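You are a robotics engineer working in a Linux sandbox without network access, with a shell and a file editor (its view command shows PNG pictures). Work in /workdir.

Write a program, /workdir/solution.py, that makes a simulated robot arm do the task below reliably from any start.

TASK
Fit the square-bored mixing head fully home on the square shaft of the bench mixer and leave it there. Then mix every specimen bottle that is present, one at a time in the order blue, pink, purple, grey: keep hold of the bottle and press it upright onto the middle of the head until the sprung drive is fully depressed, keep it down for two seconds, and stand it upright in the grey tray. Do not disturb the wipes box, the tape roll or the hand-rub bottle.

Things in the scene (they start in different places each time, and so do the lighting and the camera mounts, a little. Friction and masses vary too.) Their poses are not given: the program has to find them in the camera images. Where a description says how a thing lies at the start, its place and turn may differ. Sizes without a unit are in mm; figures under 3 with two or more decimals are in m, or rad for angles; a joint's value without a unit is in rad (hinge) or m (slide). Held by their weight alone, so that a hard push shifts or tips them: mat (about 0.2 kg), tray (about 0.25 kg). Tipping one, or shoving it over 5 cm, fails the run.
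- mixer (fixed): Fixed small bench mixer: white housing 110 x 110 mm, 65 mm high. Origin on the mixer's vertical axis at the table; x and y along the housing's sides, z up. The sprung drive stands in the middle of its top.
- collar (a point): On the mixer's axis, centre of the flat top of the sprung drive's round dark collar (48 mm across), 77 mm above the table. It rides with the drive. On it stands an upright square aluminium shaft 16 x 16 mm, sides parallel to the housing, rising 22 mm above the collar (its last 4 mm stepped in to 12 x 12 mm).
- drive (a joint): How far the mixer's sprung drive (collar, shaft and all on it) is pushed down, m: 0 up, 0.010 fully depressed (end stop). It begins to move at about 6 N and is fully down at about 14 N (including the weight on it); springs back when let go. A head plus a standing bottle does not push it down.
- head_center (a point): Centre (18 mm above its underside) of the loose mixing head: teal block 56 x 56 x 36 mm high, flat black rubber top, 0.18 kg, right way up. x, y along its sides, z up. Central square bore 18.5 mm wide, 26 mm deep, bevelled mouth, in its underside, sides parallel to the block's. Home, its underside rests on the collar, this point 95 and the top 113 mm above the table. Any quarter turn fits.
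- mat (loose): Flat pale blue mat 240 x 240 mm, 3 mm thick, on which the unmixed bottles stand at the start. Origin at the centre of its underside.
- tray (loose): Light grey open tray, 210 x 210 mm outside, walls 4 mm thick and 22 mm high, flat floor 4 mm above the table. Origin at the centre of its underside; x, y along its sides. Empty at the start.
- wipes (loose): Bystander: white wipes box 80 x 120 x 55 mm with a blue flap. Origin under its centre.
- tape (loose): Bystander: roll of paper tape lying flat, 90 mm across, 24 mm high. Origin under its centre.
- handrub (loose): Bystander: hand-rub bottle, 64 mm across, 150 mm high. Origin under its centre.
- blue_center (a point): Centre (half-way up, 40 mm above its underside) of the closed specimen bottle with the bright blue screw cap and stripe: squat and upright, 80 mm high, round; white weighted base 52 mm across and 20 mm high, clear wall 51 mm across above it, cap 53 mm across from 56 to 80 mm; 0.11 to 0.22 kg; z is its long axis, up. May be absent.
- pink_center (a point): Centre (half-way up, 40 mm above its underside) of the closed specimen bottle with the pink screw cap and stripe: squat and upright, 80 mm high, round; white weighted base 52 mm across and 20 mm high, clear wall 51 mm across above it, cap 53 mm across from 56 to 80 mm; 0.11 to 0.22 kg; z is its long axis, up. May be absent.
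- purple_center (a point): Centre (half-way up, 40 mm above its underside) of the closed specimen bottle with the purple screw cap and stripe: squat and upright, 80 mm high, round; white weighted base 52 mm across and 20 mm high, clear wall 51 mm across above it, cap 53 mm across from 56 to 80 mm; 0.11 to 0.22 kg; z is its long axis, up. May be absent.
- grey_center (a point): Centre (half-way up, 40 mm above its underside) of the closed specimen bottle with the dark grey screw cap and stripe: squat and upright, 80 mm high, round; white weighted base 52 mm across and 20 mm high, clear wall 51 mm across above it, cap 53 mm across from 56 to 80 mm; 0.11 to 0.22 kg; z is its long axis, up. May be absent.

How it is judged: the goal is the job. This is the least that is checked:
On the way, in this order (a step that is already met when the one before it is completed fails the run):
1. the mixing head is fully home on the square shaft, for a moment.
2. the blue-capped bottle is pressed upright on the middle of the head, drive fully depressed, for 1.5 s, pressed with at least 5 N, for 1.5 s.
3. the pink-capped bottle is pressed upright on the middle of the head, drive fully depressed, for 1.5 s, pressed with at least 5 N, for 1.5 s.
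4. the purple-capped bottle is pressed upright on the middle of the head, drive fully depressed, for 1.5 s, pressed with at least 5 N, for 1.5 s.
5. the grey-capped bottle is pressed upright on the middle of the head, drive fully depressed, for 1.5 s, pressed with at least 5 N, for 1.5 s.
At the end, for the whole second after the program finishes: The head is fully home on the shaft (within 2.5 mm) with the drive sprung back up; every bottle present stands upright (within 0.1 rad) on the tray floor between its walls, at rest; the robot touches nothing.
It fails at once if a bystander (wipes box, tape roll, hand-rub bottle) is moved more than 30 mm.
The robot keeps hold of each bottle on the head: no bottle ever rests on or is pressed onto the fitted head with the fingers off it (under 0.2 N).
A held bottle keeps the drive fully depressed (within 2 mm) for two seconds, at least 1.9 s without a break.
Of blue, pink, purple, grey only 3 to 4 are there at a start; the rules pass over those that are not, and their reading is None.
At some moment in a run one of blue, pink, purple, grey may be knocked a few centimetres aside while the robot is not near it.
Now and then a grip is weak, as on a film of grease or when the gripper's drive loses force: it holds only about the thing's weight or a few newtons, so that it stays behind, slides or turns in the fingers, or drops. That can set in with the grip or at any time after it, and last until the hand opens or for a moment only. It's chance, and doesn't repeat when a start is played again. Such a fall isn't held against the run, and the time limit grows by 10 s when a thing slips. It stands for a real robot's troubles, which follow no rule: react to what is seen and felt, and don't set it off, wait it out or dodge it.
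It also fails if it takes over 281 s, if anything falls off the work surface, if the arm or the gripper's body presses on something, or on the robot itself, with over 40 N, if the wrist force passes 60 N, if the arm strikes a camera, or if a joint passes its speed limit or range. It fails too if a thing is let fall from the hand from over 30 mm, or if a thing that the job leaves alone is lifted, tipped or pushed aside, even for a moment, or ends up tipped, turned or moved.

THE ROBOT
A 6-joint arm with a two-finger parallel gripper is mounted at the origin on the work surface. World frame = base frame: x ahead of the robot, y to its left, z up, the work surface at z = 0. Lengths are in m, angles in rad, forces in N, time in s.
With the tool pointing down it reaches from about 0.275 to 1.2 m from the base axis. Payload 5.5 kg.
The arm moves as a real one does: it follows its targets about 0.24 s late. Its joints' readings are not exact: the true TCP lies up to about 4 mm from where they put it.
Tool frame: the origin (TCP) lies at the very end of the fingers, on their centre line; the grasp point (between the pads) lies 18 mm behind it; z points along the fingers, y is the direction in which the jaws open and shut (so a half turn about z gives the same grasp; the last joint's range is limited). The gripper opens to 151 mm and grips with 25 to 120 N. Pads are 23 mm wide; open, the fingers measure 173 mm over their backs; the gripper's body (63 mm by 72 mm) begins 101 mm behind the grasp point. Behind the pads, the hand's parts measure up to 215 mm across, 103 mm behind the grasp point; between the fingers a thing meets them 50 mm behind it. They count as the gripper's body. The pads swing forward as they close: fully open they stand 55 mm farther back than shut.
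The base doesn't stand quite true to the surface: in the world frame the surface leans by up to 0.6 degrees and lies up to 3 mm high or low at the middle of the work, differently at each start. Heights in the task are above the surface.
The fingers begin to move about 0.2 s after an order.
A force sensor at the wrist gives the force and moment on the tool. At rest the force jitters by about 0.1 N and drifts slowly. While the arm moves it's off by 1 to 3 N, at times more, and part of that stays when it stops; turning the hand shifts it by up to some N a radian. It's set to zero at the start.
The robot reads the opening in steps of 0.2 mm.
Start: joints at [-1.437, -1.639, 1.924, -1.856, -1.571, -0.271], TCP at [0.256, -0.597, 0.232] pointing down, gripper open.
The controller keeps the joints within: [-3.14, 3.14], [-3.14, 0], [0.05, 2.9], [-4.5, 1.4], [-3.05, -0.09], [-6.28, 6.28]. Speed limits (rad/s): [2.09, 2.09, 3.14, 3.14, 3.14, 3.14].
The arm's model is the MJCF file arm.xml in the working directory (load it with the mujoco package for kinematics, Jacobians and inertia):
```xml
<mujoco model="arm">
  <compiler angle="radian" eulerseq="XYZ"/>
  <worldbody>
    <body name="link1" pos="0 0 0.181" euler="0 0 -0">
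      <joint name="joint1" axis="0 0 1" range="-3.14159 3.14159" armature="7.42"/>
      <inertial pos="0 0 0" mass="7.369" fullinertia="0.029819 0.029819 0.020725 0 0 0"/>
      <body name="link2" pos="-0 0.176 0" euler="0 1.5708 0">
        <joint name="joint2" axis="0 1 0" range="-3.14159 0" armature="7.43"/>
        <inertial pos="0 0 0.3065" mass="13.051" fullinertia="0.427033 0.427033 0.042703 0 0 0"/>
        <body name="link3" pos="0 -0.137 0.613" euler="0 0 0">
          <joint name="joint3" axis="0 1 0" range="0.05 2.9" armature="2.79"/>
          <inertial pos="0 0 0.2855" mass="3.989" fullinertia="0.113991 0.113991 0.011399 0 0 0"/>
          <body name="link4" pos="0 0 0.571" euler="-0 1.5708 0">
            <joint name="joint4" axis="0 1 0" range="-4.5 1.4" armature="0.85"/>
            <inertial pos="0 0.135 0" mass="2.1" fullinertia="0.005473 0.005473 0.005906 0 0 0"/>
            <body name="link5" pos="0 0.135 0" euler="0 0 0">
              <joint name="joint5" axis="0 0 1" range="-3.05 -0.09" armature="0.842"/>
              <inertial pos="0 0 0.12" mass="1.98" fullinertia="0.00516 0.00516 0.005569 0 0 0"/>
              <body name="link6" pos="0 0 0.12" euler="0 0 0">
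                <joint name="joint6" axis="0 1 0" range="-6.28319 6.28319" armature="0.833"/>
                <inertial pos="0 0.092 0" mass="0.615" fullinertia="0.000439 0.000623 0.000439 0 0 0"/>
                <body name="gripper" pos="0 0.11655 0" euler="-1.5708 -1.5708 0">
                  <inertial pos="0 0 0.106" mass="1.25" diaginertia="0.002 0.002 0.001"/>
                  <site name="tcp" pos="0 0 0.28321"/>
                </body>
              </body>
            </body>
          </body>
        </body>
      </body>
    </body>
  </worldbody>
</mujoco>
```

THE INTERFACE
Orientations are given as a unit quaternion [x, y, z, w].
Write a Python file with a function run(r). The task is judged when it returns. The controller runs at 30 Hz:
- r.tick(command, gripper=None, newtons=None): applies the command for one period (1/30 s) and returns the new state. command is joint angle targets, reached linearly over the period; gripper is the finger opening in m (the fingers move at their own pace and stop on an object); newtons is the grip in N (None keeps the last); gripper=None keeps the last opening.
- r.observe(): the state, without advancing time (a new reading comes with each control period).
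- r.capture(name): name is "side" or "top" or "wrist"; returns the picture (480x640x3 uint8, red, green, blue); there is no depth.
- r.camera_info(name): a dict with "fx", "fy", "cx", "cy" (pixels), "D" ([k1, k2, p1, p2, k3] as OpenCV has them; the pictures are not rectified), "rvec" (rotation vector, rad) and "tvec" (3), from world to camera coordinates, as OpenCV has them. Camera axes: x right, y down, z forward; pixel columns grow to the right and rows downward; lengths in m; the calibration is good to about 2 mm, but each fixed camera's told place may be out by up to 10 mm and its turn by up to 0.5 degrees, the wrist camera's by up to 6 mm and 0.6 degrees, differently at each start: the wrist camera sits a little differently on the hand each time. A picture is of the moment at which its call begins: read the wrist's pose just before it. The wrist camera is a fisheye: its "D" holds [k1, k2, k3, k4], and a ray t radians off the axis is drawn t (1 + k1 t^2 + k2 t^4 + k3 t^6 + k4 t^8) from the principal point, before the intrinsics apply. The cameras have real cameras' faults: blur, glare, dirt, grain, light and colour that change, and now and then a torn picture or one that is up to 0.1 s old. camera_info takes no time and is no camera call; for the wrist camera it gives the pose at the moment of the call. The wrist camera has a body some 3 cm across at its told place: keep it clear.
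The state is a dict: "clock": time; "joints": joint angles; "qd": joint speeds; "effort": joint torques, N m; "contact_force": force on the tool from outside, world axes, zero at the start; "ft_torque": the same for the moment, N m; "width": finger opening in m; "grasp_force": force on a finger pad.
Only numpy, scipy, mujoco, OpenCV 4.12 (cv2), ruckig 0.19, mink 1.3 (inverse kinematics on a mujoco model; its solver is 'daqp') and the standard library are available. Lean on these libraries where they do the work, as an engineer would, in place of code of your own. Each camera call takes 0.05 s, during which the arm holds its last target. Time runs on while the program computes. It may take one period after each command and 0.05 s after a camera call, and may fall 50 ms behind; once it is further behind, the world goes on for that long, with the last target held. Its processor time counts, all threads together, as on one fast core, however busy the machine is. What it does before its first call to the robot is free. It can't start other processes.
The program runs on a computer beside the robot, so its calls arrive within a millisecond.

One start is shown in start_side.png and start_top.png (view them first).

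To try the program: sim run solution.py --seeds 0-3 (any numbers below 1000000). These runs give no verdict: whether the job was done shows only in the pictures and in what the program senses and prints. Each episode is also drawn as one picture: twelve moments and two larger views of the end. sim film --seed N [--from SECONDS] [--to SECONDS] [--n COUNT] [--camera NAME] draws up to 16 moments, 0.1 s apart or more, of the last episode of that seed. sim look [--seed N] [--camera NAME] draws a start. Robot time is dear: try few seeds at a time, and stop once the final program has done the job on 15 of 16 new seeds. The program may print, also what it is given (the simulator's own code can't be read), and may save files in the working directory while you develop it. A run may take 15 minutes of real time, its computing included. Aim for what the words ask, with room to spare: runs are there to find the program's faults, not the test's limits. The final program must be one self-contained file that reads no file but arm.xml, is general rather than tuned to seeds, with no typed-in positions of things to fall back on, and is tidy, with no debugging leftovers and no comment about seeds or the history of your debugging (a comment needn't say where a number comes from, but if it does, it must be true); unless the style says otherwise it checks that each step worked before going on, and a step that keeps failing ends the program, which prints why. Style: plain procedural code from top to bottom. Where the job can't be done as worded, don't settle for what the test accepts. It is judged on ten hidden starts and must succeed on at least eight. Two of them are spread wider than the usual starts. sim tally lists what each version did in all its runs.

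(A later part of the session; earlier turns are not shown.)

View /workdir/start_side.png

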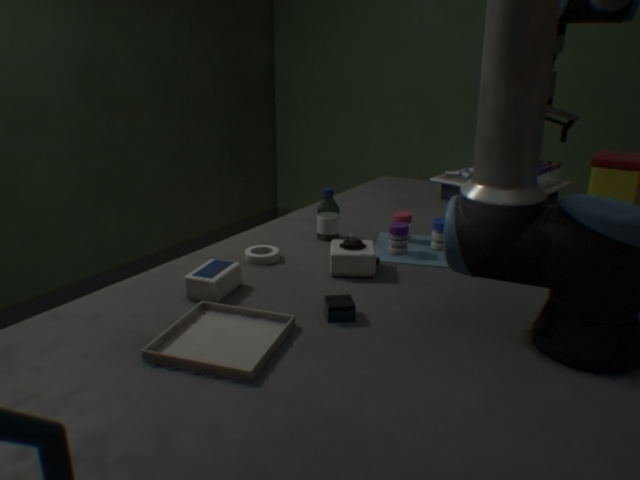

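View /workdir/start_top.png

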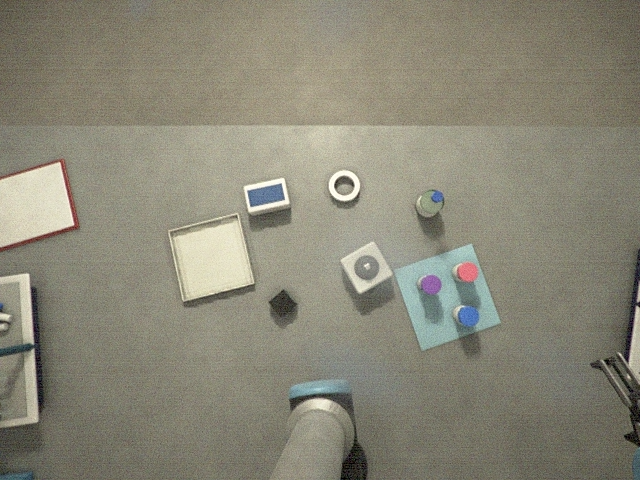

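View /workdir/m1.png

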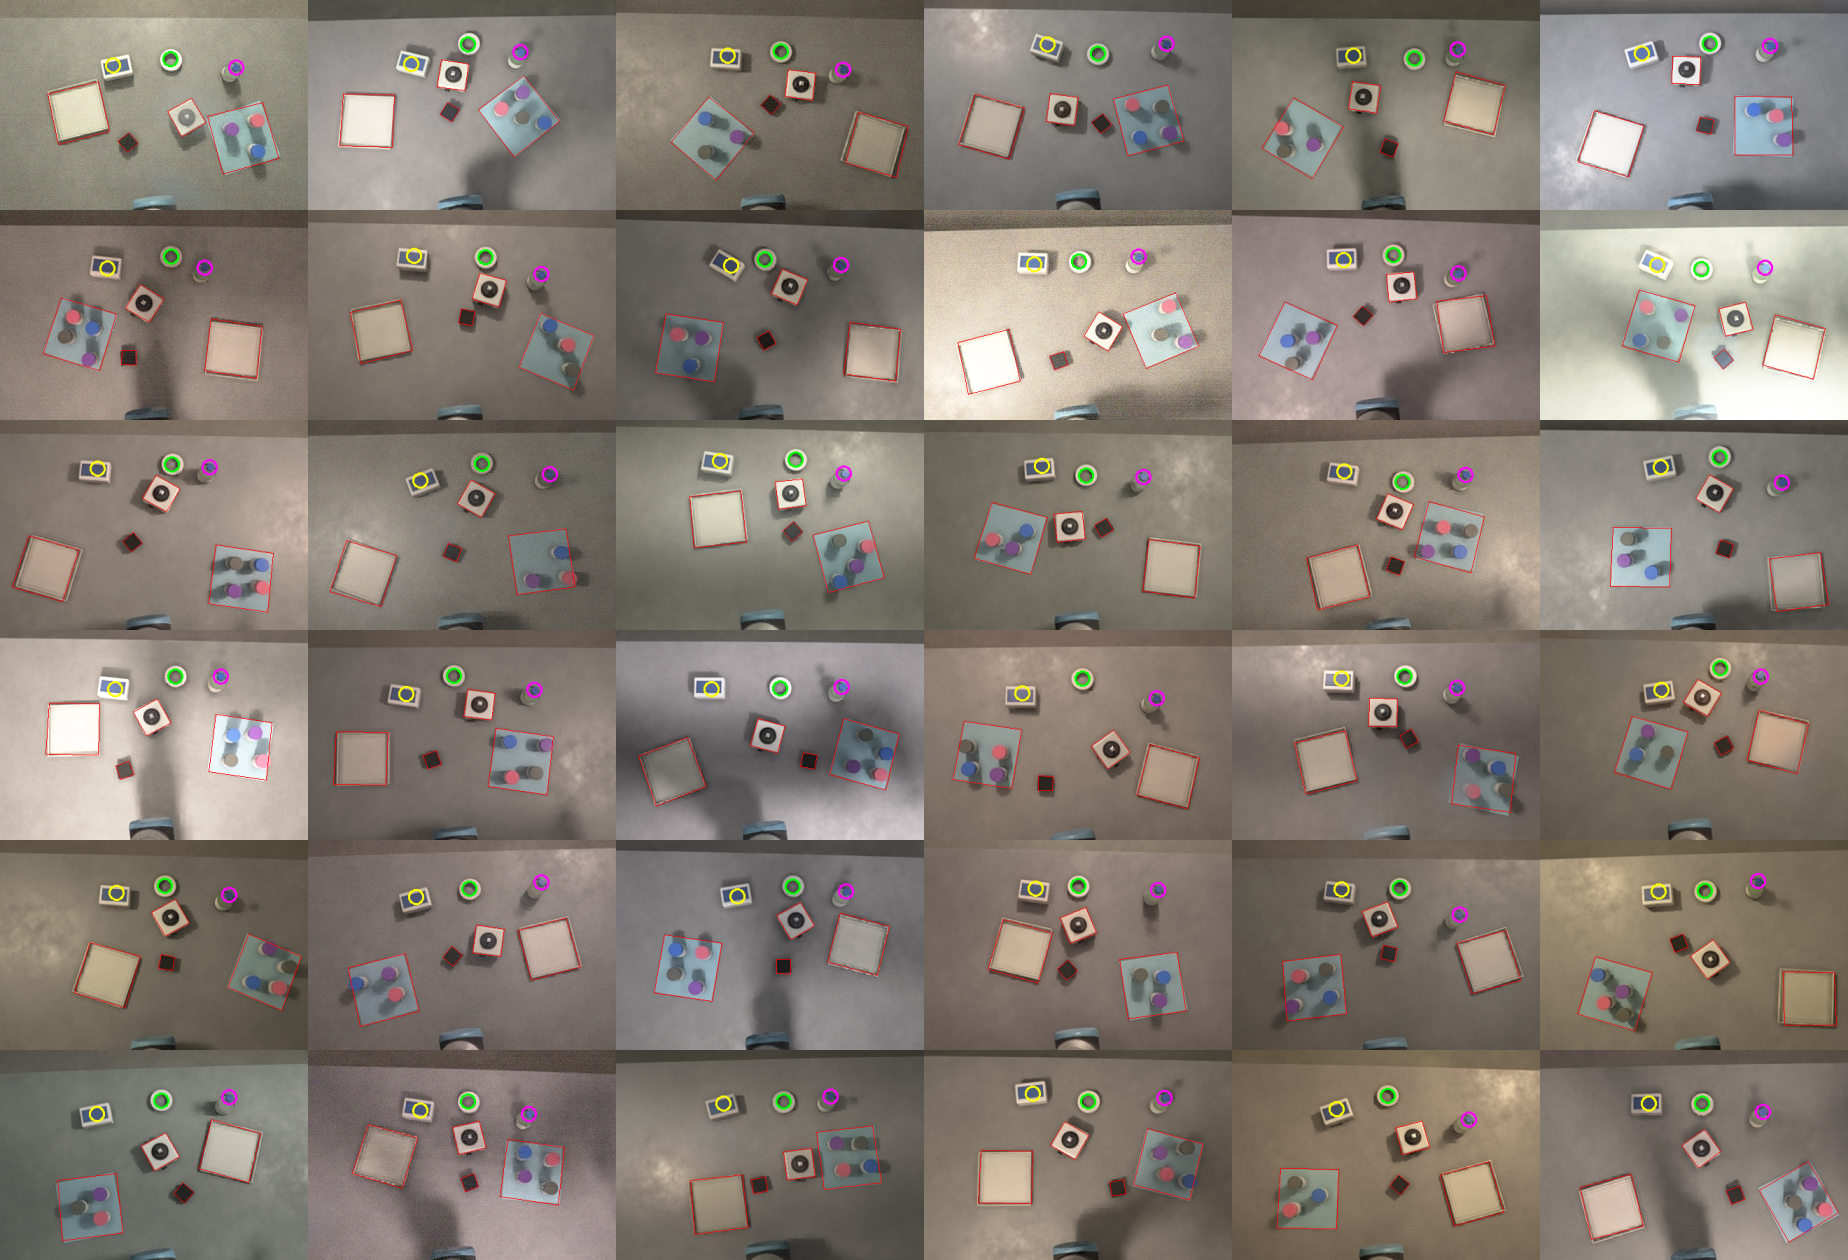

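```bash
cd /workdir; cat > plot.py <<'E'
import pickle,sys,cv2,numpy as np
def panel(L,t0,t1,W=900,H=330):
    L=L[(L[:,0]>=t0)&(L[:,0]<=t1)]; im=np.full((H,W,3),255,np.uint8); x=(L[:,0]-t0)/(t1-t0)*W
    for k,(y,lo,hi,c,n) in enumerate([(L[:,8]*1e3,0,220,(0,0,0),'z 0-220'),(L[:,11],-10,40,(0,0,255),'Fz -10..40'),(np.hypot(L[:,9],L[:,10]),-10,40,(0,160,255),'Fxy'),(L[:,12]*1e3,40,80,(255,0,0),'w 40-80'),(L[:,13],0,130,(0,160,0),'grip 0-130')]):
        cv2.polylines(im,[np.c_[x,H-(y-lo)/(hi-lo)*H].astype(np.int32)],False,c,1,16); cv2.putText(im,n,(5+k*120,12),0,.4,c)
    for t in range(int(t0)+1,int(t1)+1,max(1,int((t1-t0)/20))): cv2.putText(im,str(t),(int((t-t0)/(t1-t0)*W),H-3),0,.35,(0,0,0))
    cv2.line(im,(0,int(H*.8)),(W,int(H*.8)),(200,200,200)); return cv2.copyMakeBorder(im,1,1,1,1,0)
P=[]
for a in sys.argv[1:]:
    f,t0,t1=a.split(':'); P.append(panel(pickle.load(open(f'data/r_{f}.pkl','rb'))['log'],float(t0),float(t1)))
P+=[P[0]*0]*(len(P)%2)
cv2.imwrite('a.png',np.vstack([np.hstack(P[i:i+2]) for i in range(0,len(P),2)]))
E
python plot.py 22932597:14:32 22932597:32:60 22932597:60:90 23008879:128:150; python - <<'E'
import pickle,numpy as np
np.set_printoptions(suppress=True,precision=1,linewidth=200)
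L=pickle.load(open('data/r_22932597.pkl','rb'))['log']
for a,b in((39,46),(69,76)):
  M=L[(L[:,0]>a)&(L[:,0]<b)][::4]; print([(float(round(z*1e3,1)),float(round(f,1))) for z,f in M[:,[8,11]]])
E
```

View /workdir/a.png

```text
[(179.7, -0.9), (179.7, -0.2), (179.7, -0.3), (179.7, -1.2), (179.7, -0.8), (179.7, -0.1), (179.7, -1.7), (179.7, -0.6), (179.8, -0.8), (179.8, -0.2), (179.7, -0.1), (179.7, -1.5), (179.7, -0.7), (179.7, -0.7), (179.7, -0.6), (179.6, -0.7), (177.9, 0.1), (172.3, -1.2), (167.7, -1.3), (166.3, -0.8), (165.9, -0.8), (165.4, -0.7), (163.6, -0.8), (161.4, -0.7), (159.0, -0.7), (156.7, -0.7), (154.5, 2.8), (153.1, 4.1), (152.0, 5.0), (151.1, 5.6), (150.2, 5.9), (149.4, 6.7), (148.7, 7.1), (148.0, 7.8), (147.3, 8.3), (146.6, 9.0), (146.1, 9.3), (145.5, 9.9), (145.3, 18.6), (145.3, 20.9), (145.3, 20.5), (145.3, 19.7), (145.3, 19.4), (145.3, 19.1), (145.3, 19.2), (145.3, 19.3), (145.3, 19.4), (145.3, 19.5), (145.3, 19.6), (145.3, 19.8), (145.2, 20.0), (145.2, 20.1)]
[(179.4, -1.1), (179.6, -0.2), (179.6, -1.1), (179.8, -1.2), (179.8, -0.9), (179.8, -1.7), (179.7, -1.0), (179.7, -1.6), (179.7, -1.0), (179.7, -1.7), (179.7, -1.7), (179.7, -1.2), (179.7, -1.0), (179.7, -0.8), (179.7, -0.7), (179.7, -0.7), (179.5, -0.4), (176.7, -0.1), (170.8, -0.7), (167.1, -0.8), (166.1, -0.9), (165.8, -0.7), (165.1, -0.5), (163.1, -0.6), (160.8, -1.1), (158.4, -0.4), (156.0, -0.2), (153.7, -0.8), (151.3, -0.5), (149.1, 3.1), (147.6, 4.3), (146.6, 5.0), (145.7, 5.9), (144.8, 6.6), (144.0, 6.9), (143.3, 7.5), (142.6, 8.3), (142.0, 8.3), (141.3, 9.1), (140.8, 9.3), (140.4, 16.4), (140.3, 20.4), (140.3, 20.6), (140.3, 20.1), (140.3, 19.5), (140.3, 19.4), (140.3, 19.4), (140.3, 19.2), (140.3, 19.4), (140.3, 19.7), (140.3, 19.9), (140.3, 19.9)]
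```

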